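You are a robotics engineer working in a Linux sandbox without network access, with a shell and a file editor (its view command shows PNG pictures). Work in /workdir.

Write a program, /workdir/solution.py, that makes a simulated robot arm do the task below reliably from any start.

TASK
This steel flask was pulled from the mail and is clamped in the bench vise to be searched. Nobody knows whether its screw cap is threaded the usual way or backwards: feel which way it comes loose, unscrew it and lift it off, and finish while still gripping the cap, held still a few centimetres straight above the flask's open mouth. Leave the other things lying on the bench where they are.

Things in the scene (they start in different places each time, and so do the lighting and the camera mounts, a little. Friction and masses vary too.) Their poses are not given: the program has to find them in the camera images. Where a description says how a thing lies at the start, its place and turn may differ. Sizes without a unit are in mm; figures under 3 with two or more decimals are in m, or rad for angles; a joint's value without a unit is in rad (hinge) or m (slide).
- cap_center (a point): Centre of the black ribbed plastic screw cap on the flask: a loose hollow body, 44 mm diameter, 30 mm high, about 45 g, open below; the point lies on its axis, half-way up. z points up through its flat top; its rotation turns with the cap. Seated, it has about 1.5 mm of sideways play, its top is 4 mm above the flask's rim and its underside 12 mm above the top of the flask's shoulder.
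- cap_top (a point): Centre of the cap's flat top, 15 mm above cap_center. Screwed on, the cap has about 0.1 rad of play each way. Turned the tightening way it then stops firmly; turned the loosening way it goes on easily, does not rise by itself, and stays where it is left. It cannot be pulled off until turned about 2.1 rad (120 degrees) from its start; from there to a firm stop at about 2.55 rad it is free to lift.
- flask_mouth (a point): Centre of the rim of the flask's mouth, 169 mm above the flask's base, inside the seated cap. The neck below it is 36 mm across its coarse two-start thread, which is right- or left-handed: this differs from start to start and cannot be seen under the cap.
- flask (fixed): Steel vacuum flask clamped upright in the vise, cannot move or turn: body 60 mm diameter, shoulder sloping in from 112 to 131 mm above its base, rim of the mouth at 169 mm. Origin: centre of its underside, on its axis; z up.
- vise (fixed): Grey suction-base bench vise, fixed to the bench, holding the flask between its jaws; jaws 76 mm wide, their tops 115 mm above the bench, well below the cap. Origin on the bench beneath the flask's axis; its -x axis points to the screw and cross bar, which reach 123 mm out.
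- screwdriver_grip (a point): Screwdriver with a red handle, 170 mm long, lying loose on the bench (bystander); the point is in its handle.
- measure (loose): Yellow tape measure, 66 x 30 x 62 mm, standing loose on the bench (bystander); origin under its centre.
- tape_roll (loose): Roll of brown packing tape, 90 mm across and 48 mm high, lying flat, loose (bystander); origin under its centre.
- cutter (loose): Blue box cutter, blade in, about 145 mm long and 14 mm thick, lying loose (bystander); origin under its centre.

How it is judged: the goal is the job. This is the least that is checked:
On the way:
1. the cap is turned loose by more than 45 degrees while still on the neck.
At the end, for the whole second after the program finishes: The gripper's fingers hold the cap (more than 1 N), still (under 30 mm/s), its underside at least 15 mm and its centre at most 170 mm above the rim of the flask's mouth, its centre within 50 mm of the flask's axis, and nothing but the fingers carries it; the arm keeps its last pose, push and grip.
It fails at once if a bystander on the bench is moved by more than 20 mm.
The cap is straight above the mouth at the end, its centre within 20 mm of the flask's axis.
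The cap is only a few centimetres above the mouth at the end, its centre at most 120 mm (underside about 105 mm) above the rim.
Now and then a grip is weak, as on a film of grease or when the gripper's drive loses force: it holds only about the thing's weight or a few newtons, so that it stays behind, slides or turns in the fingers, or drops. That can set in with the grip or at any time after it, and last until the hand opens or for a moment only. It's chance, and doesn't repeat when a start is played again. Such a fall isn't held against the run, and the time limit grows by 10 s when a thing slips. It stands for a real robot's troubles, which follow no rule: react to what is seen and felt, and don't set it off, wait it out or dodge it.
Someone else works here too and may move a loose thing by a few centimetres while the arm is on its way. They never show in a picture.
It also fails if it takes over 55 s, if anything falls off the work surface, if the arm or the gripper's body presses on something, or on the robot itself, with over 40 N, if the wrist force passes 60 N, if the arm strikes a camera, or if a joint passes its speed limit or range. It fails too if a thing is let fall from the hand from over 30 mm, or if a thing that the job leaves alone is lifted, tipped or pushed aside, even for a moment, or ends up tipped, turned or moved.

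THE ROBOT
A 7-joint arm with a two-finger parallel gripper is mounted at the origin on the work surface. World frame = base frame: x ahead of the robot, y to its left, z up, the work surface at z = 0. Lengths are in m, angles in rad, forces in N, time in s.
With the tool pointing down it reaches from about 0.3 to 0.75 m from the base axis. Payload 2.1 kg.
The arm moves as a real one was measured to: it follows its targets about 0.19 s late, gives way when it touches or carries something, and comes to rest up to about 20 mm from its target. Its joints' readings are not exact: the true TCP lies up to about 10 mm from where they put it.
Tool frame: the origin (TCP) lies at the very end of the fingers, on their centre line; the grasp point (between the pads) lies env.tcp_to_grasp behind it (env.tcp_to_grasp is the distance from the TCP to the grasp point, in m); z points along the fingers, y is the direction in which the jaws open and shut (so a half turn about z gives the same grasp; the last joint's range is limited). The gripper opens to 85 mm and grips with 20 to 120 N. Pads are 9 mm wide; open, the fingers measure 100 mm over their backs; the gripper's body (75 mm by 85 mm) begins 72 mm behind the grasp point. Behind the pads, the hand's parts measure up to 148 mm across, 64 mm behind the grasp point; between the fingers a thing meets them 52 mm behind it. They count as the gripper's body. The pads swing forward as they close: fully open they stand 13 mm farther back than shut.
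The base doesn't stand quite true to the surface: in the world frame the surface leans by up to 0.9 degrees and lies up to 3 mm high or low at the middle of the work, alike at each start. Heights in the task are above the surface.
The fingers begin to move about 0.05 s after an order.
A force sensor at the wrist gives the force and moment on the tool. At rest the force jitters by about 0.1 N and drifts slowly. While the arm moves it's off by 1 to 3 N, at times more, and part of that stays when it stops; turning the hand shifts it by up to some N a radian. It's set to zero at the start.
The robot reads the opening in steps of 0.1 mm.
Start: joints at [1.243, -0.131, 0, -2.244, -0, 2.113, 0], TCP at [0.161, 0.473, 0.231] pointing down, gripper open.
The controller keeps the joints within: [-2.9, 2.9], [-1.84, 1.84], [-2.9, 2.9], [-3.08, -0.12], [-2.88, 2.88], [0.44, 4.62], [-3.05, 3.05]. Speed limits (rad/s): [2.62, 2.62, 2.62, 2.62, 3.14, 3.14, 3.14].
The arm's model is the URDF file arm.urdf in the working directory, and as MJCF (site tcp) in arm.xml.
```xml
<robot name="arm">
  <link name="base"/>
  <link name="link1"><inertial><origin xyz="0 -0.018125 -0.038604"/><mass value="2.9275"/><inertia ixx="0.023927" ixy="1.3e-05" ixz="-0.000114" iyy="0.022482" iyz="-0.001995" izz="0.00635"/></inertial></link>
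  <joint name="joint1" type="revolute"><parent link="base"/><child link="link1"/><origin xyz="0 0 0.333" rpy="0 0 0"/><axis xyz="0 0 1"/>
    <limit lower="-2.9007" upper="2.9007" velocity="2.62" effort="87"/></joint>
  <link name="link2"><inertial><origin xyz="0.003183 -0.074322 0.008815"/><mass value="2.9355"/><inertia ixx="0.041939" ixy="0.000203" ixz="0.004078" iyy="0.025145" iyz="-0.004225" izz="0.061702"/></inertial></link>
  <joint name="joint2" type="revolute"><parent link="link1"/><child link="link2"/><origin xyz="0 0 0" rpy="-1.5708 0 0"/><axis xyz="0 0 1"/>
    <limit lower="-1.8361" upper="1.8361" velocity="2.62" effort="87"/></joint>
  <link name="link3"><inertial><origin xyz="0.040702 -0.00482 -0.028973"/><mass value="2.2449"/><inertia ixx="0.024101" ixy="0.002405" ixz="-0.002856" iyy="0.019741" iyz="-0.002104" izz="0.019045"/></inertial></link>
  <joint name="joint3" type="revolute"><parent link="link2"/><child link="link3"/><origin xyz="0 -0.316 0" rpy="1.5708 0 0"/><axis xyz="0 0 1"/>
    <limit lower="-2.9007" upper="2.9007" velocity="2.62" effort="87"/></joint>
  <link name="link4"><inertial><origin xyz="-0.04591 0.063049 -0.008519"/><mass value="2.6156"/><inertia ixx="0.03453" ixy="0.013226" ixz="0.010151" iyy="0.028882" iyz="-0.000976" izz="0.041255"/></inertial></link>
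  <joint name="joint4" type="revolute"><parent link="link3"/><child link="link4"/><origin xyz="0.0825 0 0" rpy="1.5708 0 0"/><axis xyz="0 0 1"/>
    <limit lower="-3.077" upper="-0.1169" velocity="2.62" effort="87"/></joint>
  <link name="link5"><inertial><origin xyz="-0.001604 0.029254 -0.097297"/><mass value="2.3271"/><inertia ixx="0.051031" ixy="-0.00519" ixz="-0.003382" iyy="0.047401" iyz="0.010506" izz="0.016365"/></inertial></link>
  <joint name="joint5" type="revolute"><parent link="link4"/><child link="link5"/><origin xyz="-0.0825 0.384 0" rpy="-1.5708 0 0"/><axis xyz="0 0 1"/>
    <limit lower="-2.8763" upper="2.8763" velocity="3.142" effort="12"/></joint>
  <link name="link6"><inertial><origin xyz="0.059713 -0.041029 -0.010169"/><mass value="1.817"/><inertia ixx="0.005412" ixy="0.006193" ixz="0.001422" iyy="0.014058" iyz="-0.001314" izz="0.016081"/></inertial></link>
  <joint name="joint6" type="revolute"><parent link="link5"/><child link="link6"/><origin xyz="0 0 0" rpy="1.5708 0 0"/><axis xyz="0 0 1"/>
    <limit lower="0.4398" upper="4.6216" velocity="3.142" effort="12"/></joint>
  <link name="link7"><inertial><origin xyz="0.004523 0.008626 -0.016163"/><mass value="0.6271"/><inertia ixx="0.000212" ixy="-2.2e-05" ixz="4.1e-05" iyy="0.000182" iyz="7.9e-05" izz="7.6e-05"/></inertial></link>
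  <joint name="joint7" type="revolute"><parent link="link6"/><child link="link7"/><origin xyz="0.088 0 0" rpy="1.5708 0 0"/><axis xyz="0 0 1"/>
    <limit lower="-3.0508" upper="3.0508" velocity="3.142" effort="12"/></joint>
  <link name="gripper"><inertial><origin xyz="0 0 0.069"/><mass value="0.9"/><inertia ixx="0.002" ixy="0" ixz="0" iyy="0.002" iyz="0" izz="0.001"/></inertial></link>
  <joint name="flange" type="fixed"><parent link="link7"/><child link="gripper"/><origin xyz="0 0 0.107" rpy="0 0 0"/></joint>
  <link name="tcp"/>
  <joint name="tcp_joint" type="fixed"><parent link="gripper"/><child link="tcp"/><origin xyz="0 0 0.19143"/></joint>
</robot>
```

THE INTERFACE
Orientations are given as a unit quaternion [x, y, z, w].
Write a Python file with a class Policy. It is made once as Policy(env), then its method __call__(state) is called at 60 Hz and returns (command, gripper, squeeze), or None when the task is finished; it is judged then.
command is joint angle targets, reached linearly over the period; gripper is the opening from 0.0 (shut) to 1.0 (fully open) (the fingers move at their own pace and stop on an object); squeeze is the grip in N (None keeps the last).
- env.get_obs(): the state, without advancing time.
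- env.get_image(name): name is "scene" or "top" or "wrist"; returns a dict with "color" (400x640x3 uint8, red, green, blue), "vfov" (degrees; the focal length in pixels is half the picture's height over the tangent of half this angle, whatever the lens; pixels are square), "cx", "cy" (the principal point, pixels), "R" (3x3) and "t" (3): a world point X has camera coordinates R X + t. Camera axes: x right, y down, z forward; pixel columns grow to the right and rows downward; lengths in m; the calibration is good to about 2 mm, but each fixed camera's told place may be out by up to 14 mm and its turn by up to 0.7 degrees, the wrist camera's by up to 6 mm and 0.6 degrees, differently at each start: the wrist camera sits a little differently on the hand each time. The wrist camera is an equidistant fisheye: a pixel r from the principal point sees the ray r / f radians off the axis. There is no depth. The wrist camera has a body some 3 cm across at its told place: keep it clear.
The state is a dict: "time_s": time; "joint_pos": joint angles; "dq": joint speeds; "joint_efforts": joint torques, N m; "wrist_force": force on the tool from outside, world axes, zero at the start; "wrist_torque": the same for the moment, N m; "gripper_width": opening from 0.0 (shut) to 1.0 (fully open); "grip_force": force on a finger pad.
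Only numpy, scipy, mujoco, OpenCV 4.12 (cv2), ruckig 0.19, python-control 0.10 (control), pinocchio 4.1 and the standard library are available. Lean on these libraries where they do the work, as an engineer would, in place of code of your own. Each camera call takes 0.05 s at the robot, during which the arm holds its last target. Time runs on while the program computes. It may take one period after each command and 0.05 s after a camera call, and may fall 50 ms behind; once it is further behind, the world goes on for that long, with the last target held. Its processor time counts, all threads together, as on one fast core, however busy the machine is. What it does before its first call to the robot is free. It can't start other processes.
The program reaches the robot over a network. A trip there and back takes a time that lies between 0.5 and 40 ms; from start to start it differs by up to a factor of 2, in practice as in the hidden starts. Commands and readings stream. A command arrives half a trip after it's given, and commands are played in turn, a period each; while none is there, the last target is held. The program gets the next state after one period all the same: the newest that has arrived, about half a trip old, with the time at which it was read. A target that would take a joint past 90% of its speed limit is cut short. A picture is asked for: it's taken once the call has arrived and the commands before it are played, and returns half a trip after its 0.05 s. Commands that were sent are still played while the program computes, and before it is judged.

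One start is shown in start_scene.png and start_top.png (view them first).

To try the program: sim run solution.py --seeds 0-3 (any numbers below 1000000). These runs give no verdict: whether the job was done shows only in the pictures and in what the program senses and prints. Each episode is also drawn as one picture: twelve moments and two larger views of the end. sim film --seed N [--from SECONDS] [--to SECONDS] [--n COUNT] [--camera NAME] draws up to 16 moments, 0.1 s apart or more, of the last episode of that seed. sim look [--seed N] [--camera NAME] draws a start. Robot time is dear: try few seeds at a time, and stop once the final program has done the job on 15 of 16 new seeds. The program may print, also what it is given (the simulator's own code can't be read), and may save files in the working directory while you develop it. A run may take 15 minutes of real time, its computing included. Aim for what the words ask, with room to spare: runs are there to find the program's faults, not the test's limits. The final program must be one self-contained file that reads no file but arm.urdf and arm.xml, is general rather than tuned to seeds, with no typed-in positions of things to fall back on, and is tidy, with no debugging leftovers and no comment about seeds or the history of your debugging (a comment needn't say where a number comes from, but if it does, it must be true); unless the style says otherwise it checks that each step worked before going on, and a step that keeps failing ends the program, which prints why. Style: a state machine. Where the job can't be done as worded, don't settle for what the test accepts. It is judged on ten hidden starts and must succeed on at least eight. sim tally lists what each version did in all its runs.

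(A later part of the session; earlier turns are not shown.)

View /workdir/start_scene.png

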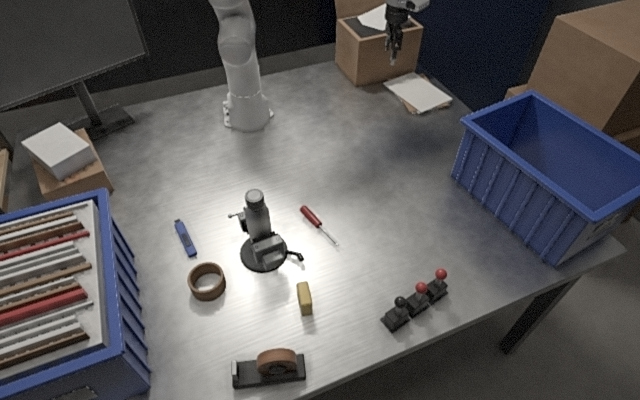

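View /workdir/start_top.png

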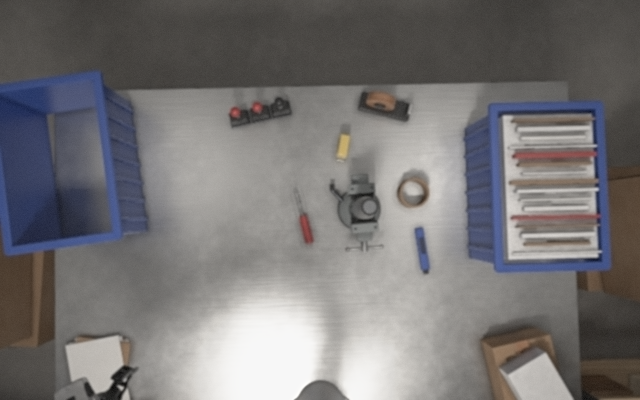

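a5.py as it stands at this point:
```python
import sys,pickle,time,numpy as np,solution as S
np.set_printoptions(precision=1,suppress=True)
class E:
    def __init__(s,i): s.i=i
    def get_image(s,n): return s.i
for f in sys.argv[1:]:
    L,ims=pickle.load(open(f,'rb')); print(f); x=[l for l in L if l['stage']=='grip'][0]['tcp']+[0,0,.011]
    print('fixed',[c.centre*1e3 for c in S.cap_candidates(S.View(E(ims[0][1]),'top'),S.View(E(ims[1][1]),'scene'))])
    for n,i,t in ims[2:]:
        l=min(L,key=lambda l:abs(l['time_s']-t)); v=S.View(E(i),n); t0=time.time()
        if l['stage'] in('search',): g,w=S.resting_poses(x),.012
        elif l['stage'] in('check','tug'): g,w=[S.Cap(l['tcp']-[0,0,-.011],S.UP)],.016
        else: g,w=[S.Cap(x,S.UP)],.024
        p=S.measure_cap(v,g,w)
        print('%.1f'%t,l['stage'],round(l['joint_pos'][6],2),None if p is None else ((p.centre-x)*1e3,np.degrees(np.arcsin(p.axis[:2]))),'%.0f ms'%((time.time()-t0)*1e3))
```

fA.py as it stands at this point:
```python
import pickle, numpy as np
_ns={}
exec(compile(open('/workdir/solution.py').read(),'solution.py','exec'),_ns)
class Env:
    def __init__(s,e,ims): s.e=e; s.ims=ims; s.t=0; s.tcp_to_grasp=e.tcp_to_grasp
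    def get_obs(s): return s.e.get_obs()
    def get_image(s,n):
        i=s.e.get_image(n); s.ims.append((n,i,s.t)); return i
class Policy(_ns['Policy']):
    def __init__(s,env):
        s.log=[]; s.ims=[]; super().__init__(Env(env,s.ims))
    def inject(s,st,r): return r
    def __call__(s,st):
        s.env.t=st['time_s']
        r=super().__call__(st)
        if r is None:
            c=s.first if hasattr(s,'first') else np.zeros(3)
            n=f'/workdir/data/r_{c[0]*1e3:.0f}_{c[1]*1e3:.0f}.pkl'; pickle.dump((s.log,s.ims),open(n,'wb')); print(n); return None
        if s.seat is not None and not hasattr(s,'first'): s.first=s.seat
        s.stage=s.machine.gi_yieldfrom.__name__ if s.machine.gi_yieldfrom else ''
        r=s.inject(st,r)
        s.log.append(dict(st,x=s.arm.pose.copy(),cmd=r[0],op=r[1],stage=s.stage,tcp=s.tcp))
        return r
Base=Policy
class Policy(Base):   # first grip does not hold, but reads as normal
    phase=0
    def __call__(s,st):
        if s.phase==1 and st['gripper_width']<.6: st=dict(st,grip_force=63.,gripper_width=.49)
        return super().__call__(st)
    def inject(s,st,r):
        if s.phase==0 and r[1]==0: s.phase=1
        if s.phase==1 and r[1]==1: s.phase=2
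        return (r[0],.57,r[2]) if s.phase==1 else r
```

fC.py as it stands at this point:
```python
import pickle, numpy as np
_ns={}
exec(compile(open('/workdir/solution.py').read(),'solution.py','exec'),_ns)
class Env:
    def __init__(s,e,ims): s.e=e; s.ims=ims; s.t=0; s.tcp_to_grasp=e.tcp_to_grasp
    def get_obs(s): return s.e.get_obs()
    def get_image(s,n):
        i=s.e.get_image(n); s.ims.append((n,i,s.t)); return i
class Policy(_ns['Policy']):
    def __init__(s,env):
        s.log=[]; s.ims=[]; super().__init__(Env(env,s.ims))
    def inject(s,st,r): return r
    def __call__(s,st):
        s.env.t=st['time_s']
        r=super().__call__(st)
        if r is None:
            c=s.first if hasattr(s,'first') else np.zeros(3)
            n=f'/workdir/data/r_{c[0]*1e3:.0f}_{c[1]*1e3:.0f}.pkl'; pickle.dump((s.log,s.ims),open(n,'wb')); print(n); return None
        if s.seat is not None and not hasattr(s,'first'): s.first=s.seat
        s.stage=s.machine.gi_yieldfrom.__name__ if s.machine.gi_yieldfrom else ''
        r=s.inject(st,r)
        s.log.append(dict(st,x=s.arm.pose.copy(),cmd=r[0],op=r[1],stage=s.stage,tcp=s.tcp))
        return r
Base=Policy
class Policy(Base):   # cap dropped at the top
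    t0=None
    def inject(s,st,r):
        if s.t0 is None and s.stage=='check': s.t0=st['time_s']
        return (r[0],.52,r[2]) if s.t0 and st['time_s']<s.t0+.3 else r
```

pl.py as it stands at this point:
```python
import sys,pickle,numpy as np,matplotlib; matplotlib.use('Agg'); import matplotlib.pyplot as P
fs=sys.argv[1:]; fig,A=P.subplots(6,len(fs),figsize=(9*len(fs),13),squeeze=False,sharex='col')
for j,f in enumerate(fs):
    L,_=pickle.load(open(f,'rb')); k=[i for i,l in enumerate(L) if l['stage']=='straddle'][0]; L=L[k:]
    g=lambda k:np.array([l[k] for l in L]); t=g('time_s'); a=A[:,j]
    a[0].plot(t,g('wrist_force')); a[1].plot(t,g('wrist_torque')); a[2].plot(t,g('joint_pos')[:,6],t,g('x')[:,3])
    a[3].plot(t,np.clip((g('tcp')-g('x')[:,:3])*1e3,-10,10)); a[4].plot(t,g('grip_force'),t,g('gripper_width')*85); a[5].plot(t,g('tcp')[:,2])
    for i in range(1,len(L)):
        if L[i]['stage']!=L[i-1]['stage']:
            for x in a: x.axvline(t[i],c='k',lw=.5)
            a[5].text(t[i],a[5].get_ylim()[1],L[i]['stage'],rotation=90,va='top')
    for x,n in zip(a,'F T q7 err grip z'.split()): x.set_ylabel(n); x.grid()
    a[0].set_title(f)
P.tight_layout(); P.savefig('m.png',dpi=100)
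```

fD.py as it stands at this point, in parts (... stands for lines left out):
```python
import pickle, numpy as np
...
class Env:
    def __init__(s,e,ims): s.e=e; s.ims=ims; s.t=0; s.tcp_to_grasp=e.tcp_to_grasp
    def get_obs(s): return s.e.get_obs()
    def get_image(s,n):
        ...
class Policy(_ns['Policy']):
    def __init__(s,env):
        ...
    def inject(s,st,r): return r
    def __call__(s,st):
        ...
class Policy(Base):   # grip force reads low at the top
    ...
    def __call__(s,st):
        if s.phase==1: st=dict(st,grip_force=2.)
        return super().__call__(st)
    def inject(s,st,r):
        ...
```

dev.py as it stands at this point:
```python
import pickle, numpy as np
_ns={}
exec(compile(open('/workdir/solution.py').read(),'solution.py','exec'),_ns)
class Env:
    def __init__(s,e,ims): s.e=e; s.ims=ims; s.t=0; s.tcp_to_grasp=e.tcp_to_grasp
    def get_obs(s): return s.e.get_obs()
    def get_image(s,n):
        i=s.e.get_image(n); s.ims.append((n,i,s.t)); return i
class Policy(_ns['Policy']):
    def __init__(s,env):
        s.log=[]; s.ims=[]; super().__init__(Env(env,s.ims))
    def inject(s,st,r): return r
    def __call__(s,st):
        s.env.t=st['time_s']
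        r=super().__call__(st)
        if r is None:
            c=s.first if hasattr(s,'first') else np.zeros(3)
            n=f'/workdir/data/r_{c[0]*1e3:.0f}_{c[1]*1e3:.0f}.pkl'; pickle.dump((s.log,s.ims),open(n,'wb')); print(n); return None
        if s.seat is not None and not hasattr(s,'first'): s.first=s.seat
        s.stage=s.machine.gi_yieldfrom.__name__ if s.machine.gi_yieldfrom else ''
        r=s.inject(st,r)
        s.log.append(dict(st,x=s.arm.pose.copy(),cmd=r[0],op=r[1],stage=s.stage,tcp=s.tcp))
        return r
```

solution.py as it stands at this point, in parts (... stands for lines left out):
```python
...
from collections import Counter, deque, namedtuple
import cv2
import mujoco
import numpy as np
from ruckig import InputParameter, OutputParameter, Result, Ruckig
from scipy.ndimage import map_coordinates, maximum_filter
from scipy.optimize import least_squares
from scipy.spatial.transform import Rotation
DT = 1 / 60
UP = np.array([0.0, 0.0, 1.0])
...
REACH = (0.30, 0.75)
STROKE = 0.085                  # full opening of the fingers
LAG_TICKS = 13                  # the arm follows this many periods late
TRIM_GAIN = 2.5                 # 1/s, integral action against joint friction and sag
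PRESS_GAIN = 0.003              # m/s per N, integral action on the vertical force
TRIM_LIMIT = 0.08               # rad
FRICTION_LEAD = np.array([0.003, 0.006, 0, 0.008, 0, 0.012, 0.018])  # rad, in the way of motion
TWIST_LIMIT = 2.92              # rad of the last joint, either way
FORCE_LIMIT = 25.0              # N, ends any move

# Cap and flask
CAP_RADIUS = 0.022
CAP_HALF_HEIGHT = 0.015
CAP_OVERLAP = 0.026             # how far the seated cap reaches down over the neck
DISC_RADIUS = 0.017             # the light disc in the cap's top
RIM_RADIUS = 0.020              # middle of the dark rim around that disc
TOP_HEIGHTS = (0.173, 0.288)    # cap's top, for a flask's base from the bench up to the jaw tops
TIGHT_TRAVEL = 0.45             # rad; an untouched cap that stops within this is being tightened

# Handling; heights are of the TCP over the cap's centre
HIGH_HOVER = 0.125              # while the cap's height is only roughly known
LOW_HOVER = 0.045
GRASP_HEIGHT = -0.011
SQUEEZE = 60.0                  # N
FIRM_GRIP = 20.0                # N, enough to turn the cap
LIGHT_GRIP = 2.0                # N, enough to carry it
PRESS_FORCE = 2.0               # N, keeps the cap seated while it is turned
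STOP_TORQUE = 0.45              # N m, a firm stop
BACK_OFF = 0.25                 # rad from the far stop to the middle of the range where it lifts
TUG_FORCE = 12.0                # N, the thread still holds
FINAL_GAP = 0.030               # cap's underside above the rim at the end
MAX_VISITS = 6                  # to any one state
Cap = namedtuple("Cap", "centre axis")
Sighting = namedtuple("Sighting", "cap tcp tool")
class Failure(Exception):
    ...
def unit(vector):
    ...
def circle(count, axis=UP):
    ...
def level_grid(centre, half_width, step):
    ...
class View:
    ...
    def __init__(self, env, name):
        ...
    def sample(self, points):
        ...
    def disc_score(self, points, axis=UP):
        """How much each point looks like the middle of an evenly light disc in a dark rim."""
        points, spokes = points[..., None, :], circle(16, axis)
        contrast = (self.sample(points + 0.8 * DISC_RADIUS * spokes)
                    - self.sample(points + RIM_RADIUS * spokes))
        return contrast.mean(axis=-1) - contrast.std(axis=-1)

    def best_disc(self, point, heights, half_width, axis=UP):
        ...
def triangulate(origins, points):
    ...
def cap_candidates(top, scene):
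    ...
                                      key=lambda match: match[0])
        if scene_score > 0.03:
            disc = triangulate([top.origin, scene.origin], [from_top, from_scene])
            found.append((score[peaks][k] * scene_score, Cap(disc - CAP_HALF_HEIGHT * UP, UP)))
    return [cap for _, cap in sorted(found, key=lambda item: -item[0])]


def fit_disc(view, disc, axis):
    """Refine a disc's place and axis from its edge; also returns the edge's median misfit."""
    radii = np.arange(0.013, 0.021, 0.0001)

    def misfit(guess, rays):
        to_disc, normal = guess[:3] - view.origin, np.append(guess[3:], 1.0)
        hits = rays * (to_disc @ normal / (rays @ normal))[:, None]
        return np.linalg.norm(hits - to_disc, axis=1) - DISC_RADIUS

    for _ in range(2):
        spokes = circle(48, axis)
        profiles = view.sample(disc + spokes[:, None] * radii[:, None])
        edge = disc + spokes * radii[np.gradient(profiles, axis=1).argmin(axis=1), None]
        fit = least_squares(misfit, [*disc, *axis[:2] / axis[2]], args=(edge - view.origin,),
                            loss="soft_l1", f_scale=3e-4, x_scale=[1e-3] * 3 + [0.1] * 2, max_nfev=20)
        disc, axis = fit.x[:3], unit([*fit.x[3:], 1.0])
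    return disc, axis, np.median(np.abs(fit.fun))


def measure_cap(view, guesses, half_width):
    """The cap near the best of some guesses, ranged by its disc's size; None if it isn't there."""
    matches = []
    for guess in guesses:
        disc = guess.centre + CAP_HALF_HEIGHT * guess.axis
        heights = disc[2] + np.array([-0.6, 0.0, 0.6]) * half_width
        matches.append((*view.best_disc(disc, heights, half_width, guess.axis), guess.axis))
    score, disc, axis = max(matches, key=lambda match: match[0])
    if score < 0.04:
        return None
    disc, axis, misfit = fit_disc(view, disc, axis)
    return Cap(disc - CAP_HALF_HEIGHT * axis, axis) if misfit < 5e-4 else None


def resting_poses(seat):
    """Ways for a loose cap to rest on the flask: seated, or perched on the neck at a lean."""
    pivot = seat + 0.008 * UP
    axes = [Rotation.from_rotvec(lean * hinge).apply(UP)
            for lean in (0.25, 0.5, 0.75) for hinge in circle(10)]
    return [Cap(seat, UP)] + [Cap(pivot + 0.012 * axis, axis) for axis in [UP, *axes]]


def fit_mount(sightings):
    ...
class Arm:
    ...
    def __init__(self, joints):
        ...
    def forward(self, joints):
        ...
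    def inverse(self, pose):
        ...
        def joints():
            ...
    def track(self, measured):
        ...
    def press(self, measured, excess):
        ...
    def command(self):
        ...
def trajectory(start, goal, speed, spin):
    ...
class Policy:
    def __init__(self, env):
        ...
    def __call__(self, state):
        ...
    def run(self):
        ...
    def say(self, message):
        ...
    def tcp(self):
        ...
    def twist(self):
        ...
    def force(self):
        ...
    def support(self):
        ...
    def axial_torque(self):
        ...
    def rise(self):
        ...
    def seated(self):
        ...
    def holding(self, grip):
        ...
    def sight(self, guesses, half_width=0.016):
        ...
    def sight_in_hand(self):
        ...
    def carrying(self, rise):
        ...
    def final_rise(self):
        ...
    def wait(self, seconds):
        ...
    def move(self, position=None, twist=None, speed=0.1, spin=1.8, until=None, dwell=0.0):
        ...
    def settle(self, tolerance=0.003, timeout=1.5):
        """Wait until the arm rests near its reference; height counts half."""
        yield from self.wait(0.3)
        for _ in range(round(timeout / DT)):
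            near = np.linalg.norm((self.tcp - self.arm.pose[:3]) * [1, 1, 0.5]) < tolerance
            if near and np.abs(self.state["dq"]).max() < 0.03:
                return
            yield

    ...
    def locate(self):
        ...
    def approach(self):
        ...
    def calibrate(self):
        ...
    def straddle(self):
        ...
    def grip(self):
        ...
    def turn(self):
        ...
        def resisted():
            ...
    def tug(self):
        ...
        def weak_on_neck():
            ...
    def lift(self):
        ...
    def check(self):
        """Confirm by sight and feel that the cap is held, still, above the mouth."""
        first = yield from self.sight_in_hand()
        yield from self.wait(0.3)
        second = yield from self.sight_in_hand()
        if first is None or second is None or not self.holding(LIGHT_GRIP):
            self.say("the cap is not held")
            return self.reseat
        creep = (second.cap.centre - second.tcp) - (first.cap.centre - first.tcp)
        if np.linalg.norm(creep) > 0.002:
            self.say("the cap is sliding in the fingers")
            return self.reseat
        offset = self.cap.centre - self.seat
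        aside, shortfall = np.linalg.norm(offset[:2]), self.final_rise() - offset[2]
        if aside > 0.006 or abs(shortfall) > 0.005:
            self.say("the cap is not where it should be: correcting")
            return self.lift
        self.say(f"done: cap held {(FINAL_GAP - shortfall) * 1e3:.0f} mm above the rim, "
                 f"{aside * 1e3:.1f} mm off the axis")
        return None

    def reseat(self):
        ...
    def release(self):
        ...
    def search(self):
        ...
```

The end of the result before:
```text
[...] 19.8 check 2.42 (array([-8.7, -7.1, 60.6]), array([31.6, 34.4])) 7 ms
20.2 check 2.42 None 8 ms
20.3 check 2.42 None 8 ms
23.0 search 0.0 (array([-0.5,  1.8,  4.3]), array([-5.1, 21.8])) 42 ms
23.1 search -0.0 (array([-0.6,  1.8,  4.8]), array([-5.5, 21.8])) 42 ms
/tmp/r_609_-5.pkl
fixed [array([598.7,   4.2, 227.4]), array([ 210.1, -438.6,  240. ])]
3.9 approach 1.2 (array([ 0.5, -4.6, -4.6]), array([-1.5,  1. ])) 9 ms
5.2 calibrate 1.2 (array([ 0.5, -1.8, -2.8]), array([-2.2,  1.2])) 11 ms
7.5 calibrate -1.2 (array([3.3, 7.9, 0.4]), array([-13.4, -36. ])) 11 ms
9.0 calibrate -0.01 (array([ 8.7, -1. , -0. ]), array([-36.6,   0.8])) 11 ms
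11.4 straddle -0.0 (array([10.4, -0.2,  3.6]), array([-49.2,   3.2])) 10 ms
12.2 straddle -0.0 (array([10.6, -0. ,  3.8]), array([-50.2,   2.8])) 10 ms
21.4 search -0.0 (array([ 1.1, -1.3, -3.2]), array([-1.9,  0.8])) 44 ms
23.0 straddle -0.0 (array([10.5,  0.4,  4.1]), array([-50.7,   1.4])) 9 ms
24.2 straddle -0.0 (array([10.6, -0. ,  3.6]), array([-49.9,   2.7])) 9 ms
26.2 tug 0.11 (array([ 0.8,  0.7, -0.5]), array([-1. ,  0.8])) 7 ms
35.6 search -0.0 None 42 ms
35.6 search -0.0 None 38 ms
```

```bash
cd /workdir; python - <<'E'
s=open('solution.py').read()
a=s.index("def fit_disc"); b=s.index("def measure_cap")
s=s[:a]+'''def fit_disc(view, disc, axis):
    """Refine a disc's place and axis from its edge; also returns the edge's median misfit."""
    radii = np.arange(0.013, 0.021, 0.0001)

    def moved(step):
        """Steps are in mm and in 0.05 rad, small enough to stay clear of the mirrored pose."""
        return disc + 1e-3 * step[:3], unit(axis + 0.05 * step[3:] @ circle(4, axis)[:2])

    def misfit(step, rays):
        centre, normal = moved(step)
        to_disc = centre - view.origin
        hits = rays * (to_disc @ normal / (rays @ normal))[:, None]
        edge_error = 1e3 * (np.linalg.norm(hits - to_disc, axis=1) - DISC_RADIUS)
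        return np.append(edge_error, 0.1 * step[3:])

    for _ in range(3):
        spokes = circle(48, axis)
        profiles = view.sample(disc + spokes[:, None] * radii[:, None])
        edge = disc + spokes * radii[np.gradient(profiles, axis=1).argmin(axis=1), None]
        fit = least_squares(misfit, np.zeros(5), args=(edge - view.origin,), loss="soft_l1",
                            f_scale=0.3, max_nfev=15)
        disc, axis = moved(fit.x)
    return disc, axis, 1e-3 * np.median(np.abs(fit.fun))


'''+s[b:]
open('solution.py','w').write(s)
E
python a5.py /tmp/r_*.pkl; python - <<'E'
import sys; sys.argv=['x']
from a5 import *
L,ims=pickle.load(open('/tmp/r_609_-5.pkl','rb')); x=[l for l in L if l['stage']=='grip'][0]['tcp']+[0,0,.011]
v=S.View(E(ims[-1][1]),'wrist'); R=[]
for lean in (.5,.65,.8,.95,1.1):
  for h in S.circle(24):
    ax=S.Rotation.from_rotvec(lean*h).apply(S.UP); d=x+.008*S.UP+.027*ax
    sc,p=v.best_disc(d,d[2]+np.array([-.015,0,.015]),.024,ax); R.append((sc,lean,ax,p))
for sc,lean,ax,p in sorted(R,key=lambda r:-r[0])[:6]:
    d,a,m=S.fit_disc(v,p,ax); print(round(sc,2),lean,(p-x)*1e3,(d-.015*a-x)*1e3,a*100,m*1e3)
E
```

```text
/tmp/r_494_-158.pkl
fixed [array([ 507. , -144.2,  236.2])]
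4.3 approach 1.2 (array([ 1.2, -3.9, -3.2]), array([-2.6,  1.3])) 18 ms
5.6 calibrate 1.2 (array([ 1.1, -2.2, -2.6]), array([0.3, 1.2])) 18 ms
7.8 calibrate -1.2 (array([-2.7,  1.5, -2.5]), array([-0.1, -0.1])) 16 ms
9.4 calibrate -0.0 (array([-0.3,  0.8, -0.5]), array([0.6, 1.9])) 21 ms
11.8 straddle -0.0 (array([ 0.9,  2.2, -0.5]), array([0.4, 0.7])) 17 ms
13.1 straddle -0.0 (array([ 0.9,  2. , -0.5]), array([0.1, 1.1])) 17 ms
13.9 straddle -0.0 (array([ 1.1,  1.8, -0.8]), array([0.1, 1.9])) 15 ms
20.4 tug -2.42 (array([-3.5,  0.2, -2.3]), array([-0.5, -0.5])) 14 ms
22.8 check -2.42 (array([-3.4,  0.5, 57.2]), array([-0.4, -1. ])) 14 ms
23.1 check -2.42 (array([-3.4, -0.2, 58. ]), array([-0.7,  0.1])) 14 ms
27.1 search -0.01 None 39 ms
27.2 search -0.0 None 39 ms
/tmp/r_575_61.pkl
fixed [array([568.4,  66.5, 210.4])]
3.7 approach 1.2 (array([ 2.8, -3.9, -2.1]), array([-2.5,  1. ])) 15 ms
5.0 calibrate 1.2 (array([ 2.6, -1.8, -1.2]), array([-3. ,  0.9])) 15 ms
7.2 calibrate -1.2 (array([-1.1,  1.6, -0.2]), array([-2.4, -1. ])) 18 ms
8.7 calibrate -0.01 (array([ 1.5,  1. , -0.4]), array([-2. ,  0.6])) 15 ms
11.1 straddle -0.0 (array([1.1, 2.5, 0.6]), array([-1.5,  0.8])) 14 ms
17.6 tug -2.44 (array([-3.7, -0. ,  0.4]), array([-0.6, -0.6])) 13 ms
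20.0 check -2.44 (array([-0.8,  0.4, 57.3]), array([-0.3, -0.9])) 15 ms
20.4 check -2.44 None 2 ms
20.5 check -2.44 None 2 ms
23.2 search -0.01 (array([0.9, 4.9, 3.2]), array([-4.5, 19.7])) 49 ms
23.3 search -0.0 (array([0.9, 4.7, 3.2]), array([-4.3, 20.3])) 50 ms
/tmp/r_576_104.pkl
fixed [array([571.2, 110.3, 230.9]), array([ 531.5, -480.7,  231.3])]
3.7 approach 1.2 (array([-1.3, -4.4,  4.8]), array([ 1.5, -2.5])) 17 ms
5.0 calibrate 1.2 (array([-1.9, -3.2,  2.5]), array([0.5, 0.7])) 15 ms
7.2 calibrate -1.2 (array([0.7, 0.1, 1.9]), array([-0.1,  0.8])) 15 ms
8.8 calibrate -0.01 (array([ 2. , -2.3, -1. ]), array([-1.3,  0.2])) 15 ms
11.2 straddle -0.0 (array([ 2.3, -1. , -1.1]), array([-1.3,  0.1])) 16 ms
17.6 tug 2.42 (array([-2.5,  0.3,  2.7]), array([0.5, 0.3])) 16 ms
19.8 check 2.42 (array([-1.8,  0.4, 56. ]), array([1.2, 0.5])) 17 ms
20.2 check 2.42 None 20 ms
20.3 check 2.42 None 18 ms
23.0 search 0.0 (array([-0.5,  1.9,  4.2]), array([-5.1, 21.7])) 50 ms
23.1 search -0.0 (array([-0.5,  1.8,  4.6]), array([-5.8, 21.7])) 49 ms
/tmp/r_609_-5.pkl
fixed [array([598.7,   4.2, 227.4]), array([ 210.1, -438.6,  240. ])]
3.9 approach 1.2 (array([ 0.5, -4.6, -4.5]), array([-1.8,  0.9])) 15 ms
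5.2 calibrate 1.2 (array([ 0.1, -1.2, -2.2]), array([-0.7, -0. ])) 19 ms
7.5 calibrate -1.2 (array([ 0.6,  0.5, -3.1]), array([-1.8, -2.5])) 17 ms
9.0 calibrate -0.01 (array([ 0.6, -1.1, -2.1]), array([-1. ,  1.3])) 17 ms
11.4 straddle -0.0 (array([ 0.3,  0.5, -0.8]), array([-0.9,  0.6])) 18 ms
12.2 straddle -0.0 (array([ 0.8,  0.4, -1.2]), array([-1.7,  0.8])) 19 ms
21.4 search -0.0 (array([ 1. , -1.1, -3. ]), array([-1.5,  0.4])) 50 ms
23.0 straddle -0.0 (array([ 1. ,  0.4, -1.8]), array([-1.6,  1. ])) 20 ms
24.2 straddle -0.0 (array([ 0.9,  0.5, -1.5]), array([-1.6,  0.5])) 18 ms
26.2 tug 0.11 (array([ 0.7,  0.7, -0.3]), array([-1. ,  0.7])) 14 ms
35.6 search -0.0 None 38 ms
35.6 search -0.0 None 37 ms
0.11 1.1 [-29.1  14.   35.2] [-30.   -0.5  50.2] [-33.8  87.5  34.5] 0.938223739372827
0.09 0.8 [  7.  -20.7  11.8] [  2.3 -10.6   5.4] [ 26.3 -66.6  69.8] 0.3198185204803753
0.07 0.8 [  8.  -18.6  11.8] [  2.  -10.5   6.1] [ 26.5 -66.7  69.6] 0.3138928522877626
0.07 1.1 [-32.5  11.7  35.2] [-31.4  -1.4  56.5] [-52.   75.1  40.6] 0.8949539917226159
0.07 1.1 [-22.   18.1  20.2] [-22.    2.6  21.2] [-15.2  91.6  37.1] 0.8828970867486505
0.05 0.95 [  9.6 -19.4   8.7] [  2.2 -10.1   6.6] [ 25.  -68.5  68.4] 0.389712563917545
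```

```bash
cd /workdir; python - <<'E'
s=open('solution.py').read()
def rep(a,b):
    global s
    assert s.count(a)==1,a
    s=s.replace(a,b)
rep('''    score, disc, axis = max(matches, key=lambda match: match[0])
    if score < 0.04:
        return None
    disc, axis, misfit = fit_disc(view, disc, axis)
    return Cap(disc - CAP_HALF_HEIGHT * axis, axis) if misfit < 5e-4 else None
''','''    for score, disc, axis in sorted(matches, key=lambda match: -match[0])[:3]:
        if score > 0.03:
            disc, axis, misfit = fit_disc(view, disc, axis)
            if misfit < 5e-4:
                return Cap(disc - CAP_HALF_HEIGHT * axis, axis)
    return None
''')
rep("for lean in (0.25, 0.5, 0.75) for hinge in circle(10)]","for lean, count in ((0.2, 8), (0.4, 12), (0.6, 18), (0.8, 24)) for hinge in circle(count)]")
rep('''        yield from self.wait(0.3)
        second''','''        yield from self.wait(0.4)
        second''')
rep("np.linalg.norm(creep) > 0.002","np.linalg.norm(creep) > 0.0035")
open('solution.py','w').write(s)
E
python a5.py /tmp/r_*.pkl | grep search; mv data/r_* old/; sim run fA.py --seeds 4; sim run fC.py --seeds 6-7;  sim run fD.py --seeds 9 --help >/dev/null; sed -i 's/grip_force=2\./grip_force=1./' fD.py; sim run fD.py --seeds 9
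```

```text
27.1 search -0.01 None 97 ms
27.2 search -0.0 None 96 ms
23.2 search -0.01 (array([0.8, 4.8, 3.4]), array([-4.4, 19.8])) 88 ms
23.3 search -0.0 (array([0.9, 4.7, 3.3]), array([-4.3, 20.3])) 88 ms
23.0 search 0.0 (array([-0.6,  1.8,  4.5]), array([-4.9, 21.6])) 91 ms
23.1 search -0.0 (array([-0.5,  1.8,  4.7]), array([-5.7, 21.8])) 91 ms
21.4 search -0.0 (array([ 1. , -1.1, -3. ]), array([-1.5,  0.4])) 88 ms
35.6 search -0.0 (array([  2.2, -10.3,   6.1]), array([ 14.6, -42.6])) 90 ms
35.6 search -0.0 (array([  2.4, -10.5,   5.4]), array([ 15.1, -41.9])) 90 ms
seed 4: ran (34.86 s, 0.27 s of it while the program computed)
  peaks (forces smoothed over 0.04 s; joint_speed as a share of its limit): {'wrist_N': 14.08, 'joint_speed': 0.57}
  printed:
      9.1 s  cap at [ 0.6093 -0.0054  0.2162], wrist camera off by [-0.5 -0.2] mm
     19.1 s  weak grip: 2.92 rad turned without feeling a stop
     24.2 s  firm stop after 0.07 rad anticlockwise
     25.9 s  the cap does not follow the pull: turning the other way
     29.7 s  firm stop after 2.48 rad clockwise
     33.6 s  done: cap held 31 mm above the rim, 0.8 mm off the axis
    /workdir/data/r_609_-5.pkl
seed 4 drawn, picture: /workdir/pics/film_26_4.png
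1 run
seed 6: ran (33.9 s, 0.28 s of it while the program computed)
  peaks (forces smoothed over 0.04 s; joint_speed as a share of its limit): {'wrist_N': 5.16, 'joint_speed': 0.58}
  printed:
      8.8 s  cap at [0.5749 0.0608 0.2264], wrist camera off by [-1.9  1.6] mm
     19.5 s  firm stop after 2.63 rad anticlockwise
     23.4 s  the cap is not held
     24.9 s  the cap perches at 34 degrees
     32.6 s  done: cap held 30 mm above the rim, 1.0 mm off the axis
    /workdir/data/r_575_61.pkl
seed 7: stopped at 55.00 s: out of time (55.0 s, 0.29 s of it while the program computed)
  peaks (forces smoothed over 0.04 s; joint_speed as a share of its limit): {'wrist_N': 6.53, 'joint_speed': 0.58}
  printed:
      9.0 s  cap at [0.5762 0.1036 0.2231], wrist camera off by [-2.2 -1.8] mm
     12.3 s  firm stop after 0.10 rad anticlockwise
     16.5 s  firm stop after 2.72 rad clockwise
     20.3 s  the cap is not held
     26.6 s  firm stop after 0.06 rad clockwise
     30.6 s  the cap is not held
     37.4 s  firm stop after 0.25 rad clockwise
     41.5 s  the cap is not held
     47.9 s  firm stop after 0.26 rad clockwise
     51.8 s  the cap is not held
seed 6 drawn, picture: /workdir/pics/film_28_6.png
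seed 7 drawn, picture: /workdir/pics/film_28_7.png
2 run
seed 9: ran (42.75 s, 0.27 s of it while the program computed)
  peaks (forces smoothed over 0.04 s; joint_speed as a share of its limit): {'wrist_N': 5.52, 'joint_speed': 0.58}
  printed:
      9.4 s  cap at [ 0.4938 -0.1578  0.2219], wrist camera off by [-1.4  2.6] mm
     12.0 s  no firm grip on the cap
     19.1 s  firm stop after 2.62 rad anticlockwise
     22.9 s  the cap is not held
     31.7 s  no firm grip on the cap
     34.5 s  weak grip: 0.15 rad turned without feeling a stop
     37.6 s  firm stop after 0.12 rad anticlockwise
     41.5 s  done: cap held 31 mm above the rim, 0.5 mm off the axis
    /workdir/data/r_494_-158.pkl
seed 9 drawn, picture: /workdir/pics/film_29_9.png
1 run
```

```bash
cd /workdir; python pl.py data/r_494_-158.pkl data/r_575_61.pkl; sim film --seed 7 --from 28.5 --to 34 --n 12 --camera wrist
```

View /workdir/m.png

View /workdir/pics/part_3_7.png

```text
picture: /workdir/pics/part_3_7.png
```

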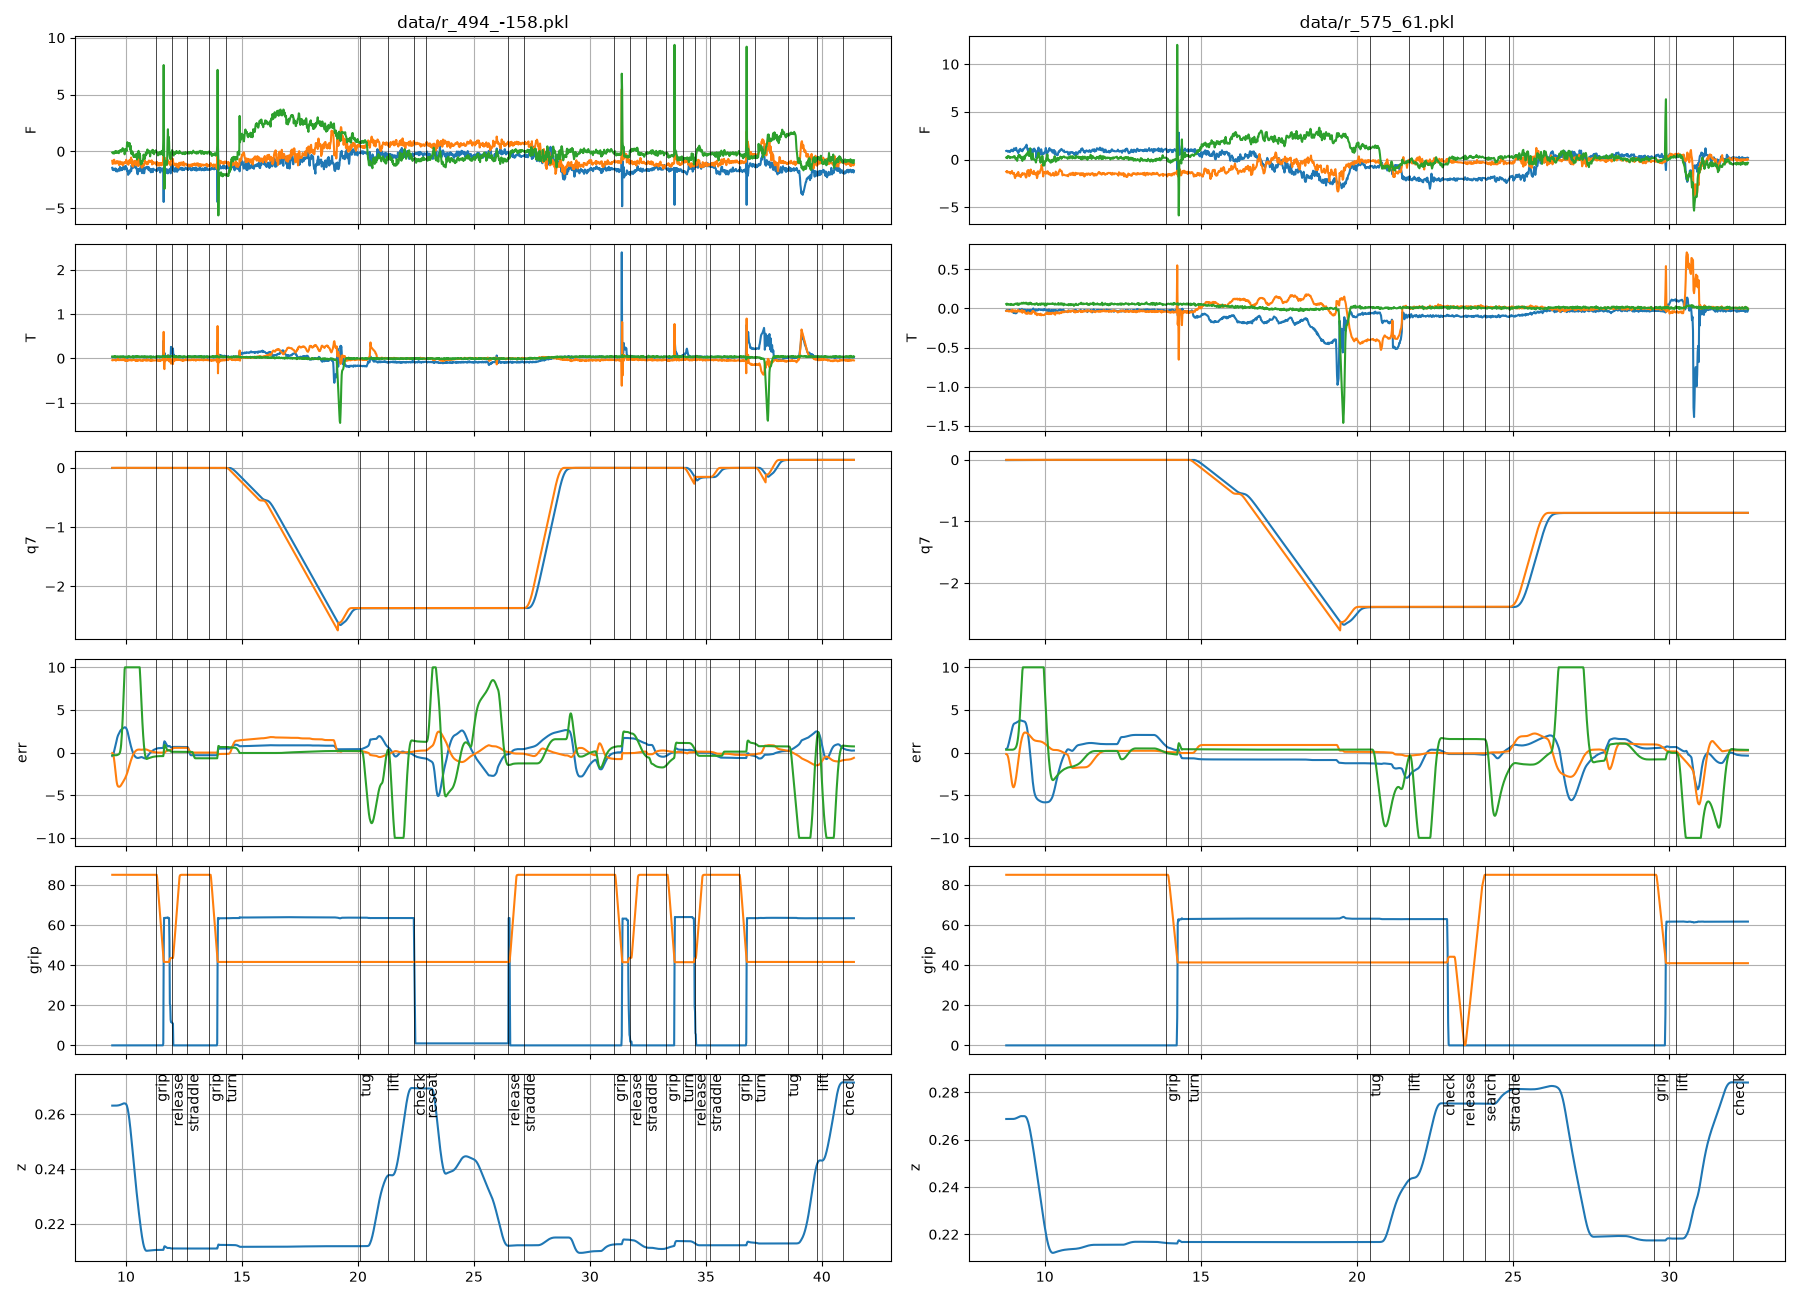

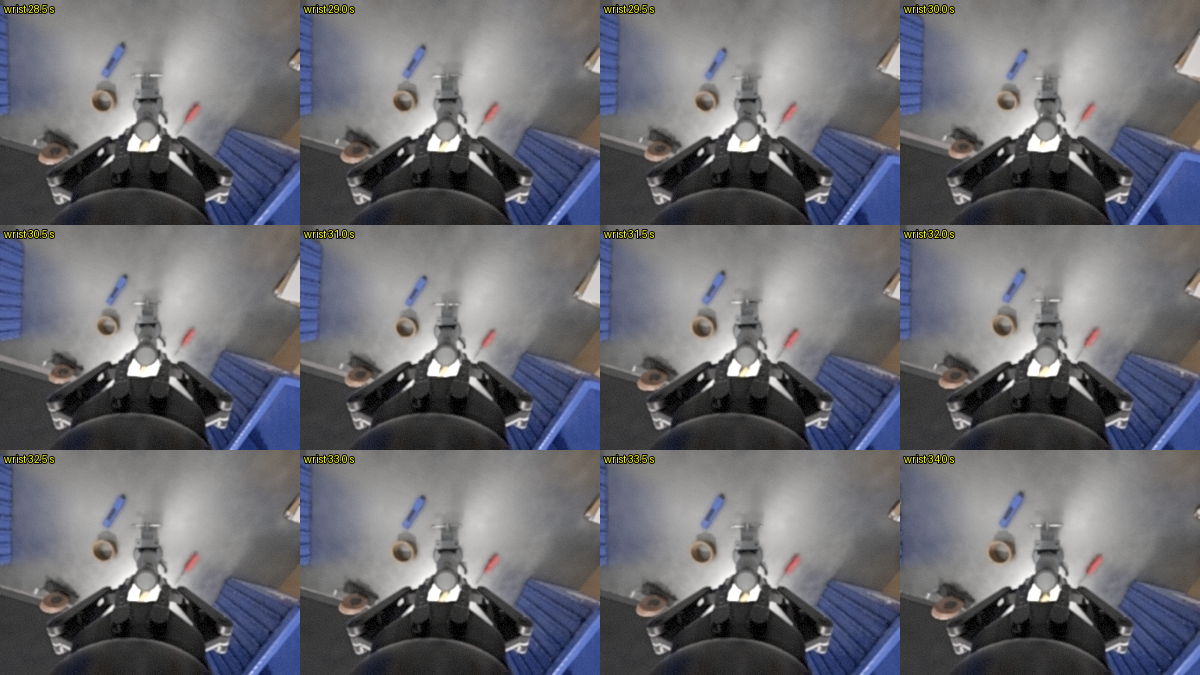

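```bash
cd /workdir; sed -i "s/        if r is None:/        if r is None or st['time_s']>getattr(s,'tmax',54):/" dev.py; mk(){ cat dev.py > $1; cat >> $1; }
mk fE.py <<'E'
Base=Policy
class Policy(Base):   # pictures of the held cap all round the twist range
    def check(s):
        for tw in np.arange(2.4,-2.5,-.4):
            yield from s.move(twist=tw,spin=2,dwell=.25)
            seen=yield from s.sight_in_hand()
            s.say(f"{tw:.1f} {None if seen is None else ((s.grasp*1e3).round(1),s.cap.axis.round(2))}")
        return None
E
mv data/r_* old/; sim run fE.py --seeds 7; python - <<'E'
import pickle,cv2,numpy as np,glob
L,ims=pickle.load(open(glob.glob('data/r_*')[0],'rb')); r=[]
for n,i,t in ims[-15:]:
    c=cv2.resize(i['color'][190:330,240:380,::-1],None,fx=2.7,fy=2.7,interpolation=cv2.INTER_CUBIC); cv2.putText(c,'%.1f'%t,(5,20),0,.6,(0,255,255),1); r.append(c)
cv2.imwrite('m.png',np.vstack([np.hstack(r[i:i+5]) for i in (0,5,10)]))
E
```

View /workdir/m.png

```text
seed 7: ran (35.48 s, 0.28 s of it while the program computed)
  peaks (forces smoothed over 0.04 s; joint_speed as a share of its limit): {'wrist_N': 5.83, 'joint_speed': 0.58}
  printed:
      9.0 s  cap at [0.5762 0.1036 0.2234], wrist camera off by [-1.8 -1.7] mm
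     13.6 s  firm stop after 0.08 rad anticlockwise
     17.8 s  firm stop after 2.72 rad clockwise
     21.6 s  2.4 (array([ 1.2,  1.3, 13.9]), array([ 0., -0.,  1.]))
     22.6 s  2.0 (array([ 0.7,  1.5, 13.9]), array([-0.  ,  0.01,  1.  ]))
     23.7 s  1.6 (array([-0.4,  2.4, 15. ]), array([ 0.03, -0.02,  1.  ]))
     24.7 s  1.2 (array([-0.8,  1.8, 14.4]), array([-0.  , -0.01,  1.  ]))
     25.8 s  0.8 (array([-1.1,  0.9, 13.5]), array([0.  , 0.01, 1.  ]))
     26.8 s  0.4 (array([-2.1,  0.6, 14.3]), array([0.03, 0.  , 1.  ]))
     27.9 s  0.0 None
     29.0 s  -0.4 (array([-1.9, -1.6, 14.7]), array([0.03, 0.04, 1.  ]))
     30.0 s  -0.8 (array([-0.9, -1.3, 13.7]), array([ 0.01, -0.  ,  1.  ]))
     31.1 s  -1.2 (array([-0.6, -2.5, 15.1]), array([0.01, 0.01, 1.  ]))
     32.1 s  -1.6 (array([ 0.3, -1.9, 14.4]), array([-0.  ,  0.01,  1.  ]))
     33.1 s  -2.0 (array([ 0.6, -1.2, 13.3]), array([0.02, 0.01, 1.  ]))
     34.2 s  -2.4 (array([ 0.7, -0.5, 12.7]), array([ 0.02, -0.  ,  1.  ]))
    /workdir/data/r_576_104.pkl
seed 7 drawn, picture: /workdir/pics/film_30_7.png
1 run
```

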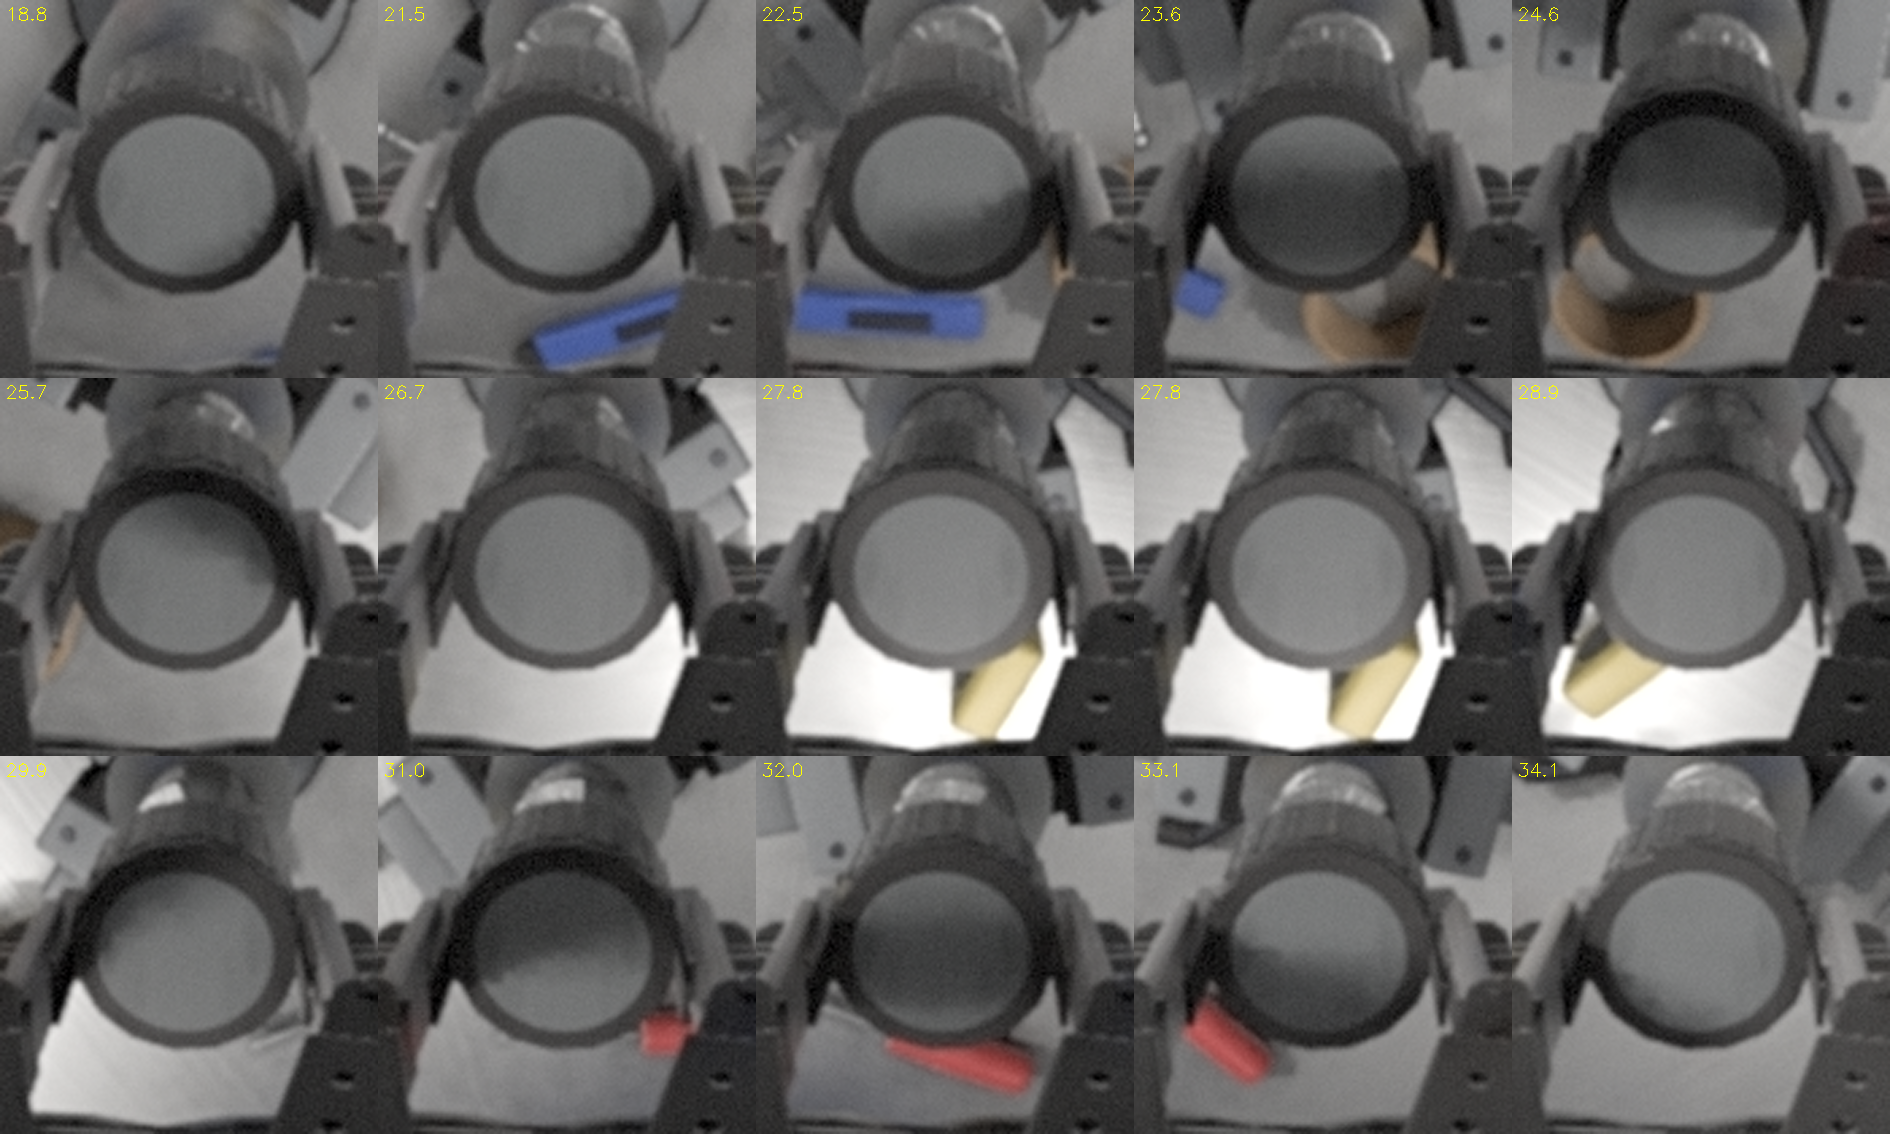

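```bash
cd /workdir; cat > bench.py <<'E'
import sys,glob,pickle,time,numpy as np,solution as S
np.set_printoptions(precision=1,suppress=True)
class E:
    def __init__(s,i): s.i=i
    def get_image(s,n): return s.i
rng=np.random.default_rng(0); n=0; bad=0; sc=[]; fixed=[]
for f in sorted(glob.glob('old/r_*')+glob.glob('data/r_*')+glob.glob('/tmp/r_*.pkl')):
    L,ims=pickle.load(open(f,'rb')); x=[l for l in L if l['stage']=='grip'][0]['tcp']+[0,0,.011]
    T,C=S.View(E(ims[0][1]),'top'),S.View(E(ims[1][1]),'scene')
    c=S.cap_candidates(T,C); fixed.append((f,len(c),(c[0].centre-x)*1e3))
    first_check=min([l['time_s'] for l in L if l['stage'] in('reseat','release','regrip')]+[99])
    for nm,i,t in ims[2:]:
        l=min(L,key=lambda l:abs(l['time_s']-t)); v=S.View(E(i),nm)
        if t>first_check-.6: continue
        if l['stage'] in('check','tug'): g,w,j=l['tcp']+[0,0,.012],.016,.003
        elif l['stage']=='approach': g,w,j=x,.05,.025
        else: g,w,j=x,.024,.008
        for k in range(3):
            p=S.measure_cap(v,[S.Cap(g+rng.uniform(-j,j,3),S.UP)],w); n+=1
            if p is None or np.linalg.norm(p.centre-g)>.011 or p.axis[2]<np.cos(.12):
                bad+=1; print(f,'%.1f'%t,l['stage'],None if p is None else ((p.centre-g)*1e3,p.axis*57))
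            else: sc.append(v.disc_score(p.centre+.015*p.axis,p.axis))
print(n,bad,np.percentile(sc,[0,5,50])*100)
for r in fixed: print(*r)
E
python bench.py; python - <<'E'
s=open('solution.py').read()
def rep(a,b):
    global s
    assert s.count(a)==1,a
    s=s.replace(a,b)
rep('''        """How much each point looks like the middle of an evenly light disc in a dark rim."""''',
'''        """How much each point looks like the middle of a light disc in a dark rim, up to 1.

        The contrast saturates, so that a faint rim all round beats a strong edge on one side.
        """''')
rep("        return contrast.mean(axis=-1) - contrast.std(axis=-1)","        votes = np.tanh(contrast / 0.2)\n        return votes.mean(axis=-1) - votes.std(axis=-1)")
rep("radii = np.arange(0.013, 0.021, 0.0001)","radii = DISC_RADIUS + np.arange(-0.0035, 0.003, 0.0001)")
rep("DISC_RADIUS = 0.017 ","DISC_RADIUS = 0.017 ")
rep("RIM_RADIUS = 0.020 ","RIM_RADIUS = 0.0195")
s=s.replace("score > 0.03","score > MIN_SCORE")
rep("TOP_HEIGHTS =","MIN_SCORE = 0.1                 # least likeness to that disc worth following up\nTOP_HEIGHTS =")
open('solution.py','w').write(s)
E
echo NEW; python bench.py
```

```text
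data/r_576_104.pkl 27.8 check None
data/r_576_104.pkl 27.8 check None
data/r_576_104.pkl 27.8 check None
data/r_576_104.pkl 27.8 check None
data/r_576_104.pkl 27.8 check None
data/r_576_104.pkl 27.8 check None
data/r_576_104.pkl 28.9 check None
old/r_554_153.pkl 10.3 straddle None
old/r_554_153.pkl 11.6 straddle None
old/r_609_-6.pkl 9.1 calibrate (array([ 9.4, -1.7,  0.4]), array([-33.9,   0.4,  45.8]))
384 10 [15.3 23.1 42.7]
/tmp/r_494_-158.pkl 1 [11.4 12.5 12.2]
/tmp/r_575_61.pkl 1 [ -7.    5.  -16.4]
/tmp/r_576_104.pkl 2 [-5.8  5.8  8.5]
/tmp/r_609_-5.pkl 2 [-10.6   8.8   9.3]
data/r_576_104.pkl 2 [-5.7  6.1  9. ]
old/r_494_-158.pkl 1 [12.8 13.6 14.8]
old/r_511_119.pkl 1 [ -4.5   3.7 -25. ]
old/r_514_-82.pkl 4 [  0.8   0.2 -10.4]
old/r_534_-64.pkl 2 [10.2  9.7  8.4]
old/r_554_153.pkl 1 [-6.5  1.4 -1.5]
old/r_563_119.pkl 2 [-14.7  18.9 -30.5]
old/r_575_-73.pkl 1 [ 6.5  5.2 21.4]
old/r_575_61.pkl 1 [ -7.1   4.1 -16.9]
old/r_576_104.pkl 2 [-5.8  5.8  8.5]
old/r_609_-5.pkl 2 [-11.5   8.2  10.5]
old/r_609_-6.pkl 2 [-9.8  8.1  9.4]
NEW
data/r_576_104.pkl 27.8 check None
old/r_575_-73.pkl 4.1 approach (array([  2.3, -11. ,  -7.2]), array([-0.9,  3.7, 56.9]))
old/r_575_-73.pkl 4.1 approach (array([  2.1, -10.7,  -6.6]), array([-0.3,  2.7, 56.9]))
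old/r_575_-73.pkl 4.1 approach (array([  2.2, -10.9,  -7. ]), array([-0.5,  3.1, 56.9]))
384 4 [66.7 76.8 98. ]
/tmp/r_494_-158.pkl 2 [11.4 12.5 12.2]
/tmp/r_575_61.pkl 3 [ -6.9   5.2 -15.3]
/tmp/r_576_104.pkl 3 [-5.9  5.5  8.3]
/tmp/r_609_-5.pkl 4 [-10.7   8.5   9.6]
data/r_576_104.pkl 3 [-5.8  5.8  8.9]
old/r_494_-158.pkl 2 [12.8 13.6 14.8]
old/r_511_119.pkl 5 [ -4.5   3.7 -25. ]
old/r_514_-82.pkl 4 [  0.8   0.2 -10.4]
old/r_534_-64.pkl 2 [10.2  9.7  8.4]
old/r_554_153.pkl 2 [-6.8  0.7 -1.6]
old/r_563_119.pkl 3 [-15.   18.2 -30.4]
old/r_575_-73.pkl 3 [ 6.5  5.2 21.4]
old/r_575_61.pkl 3 [ -7.    4.3 -15.8]
old/r_576_104.pkl 3 [-5.9  5.5  8.3]
old/r_609_-5.pkl 4 [-11.6   8.   10.7]
old/r_609_-6.pkl 4 [-9.9  7.8  9.7]
```

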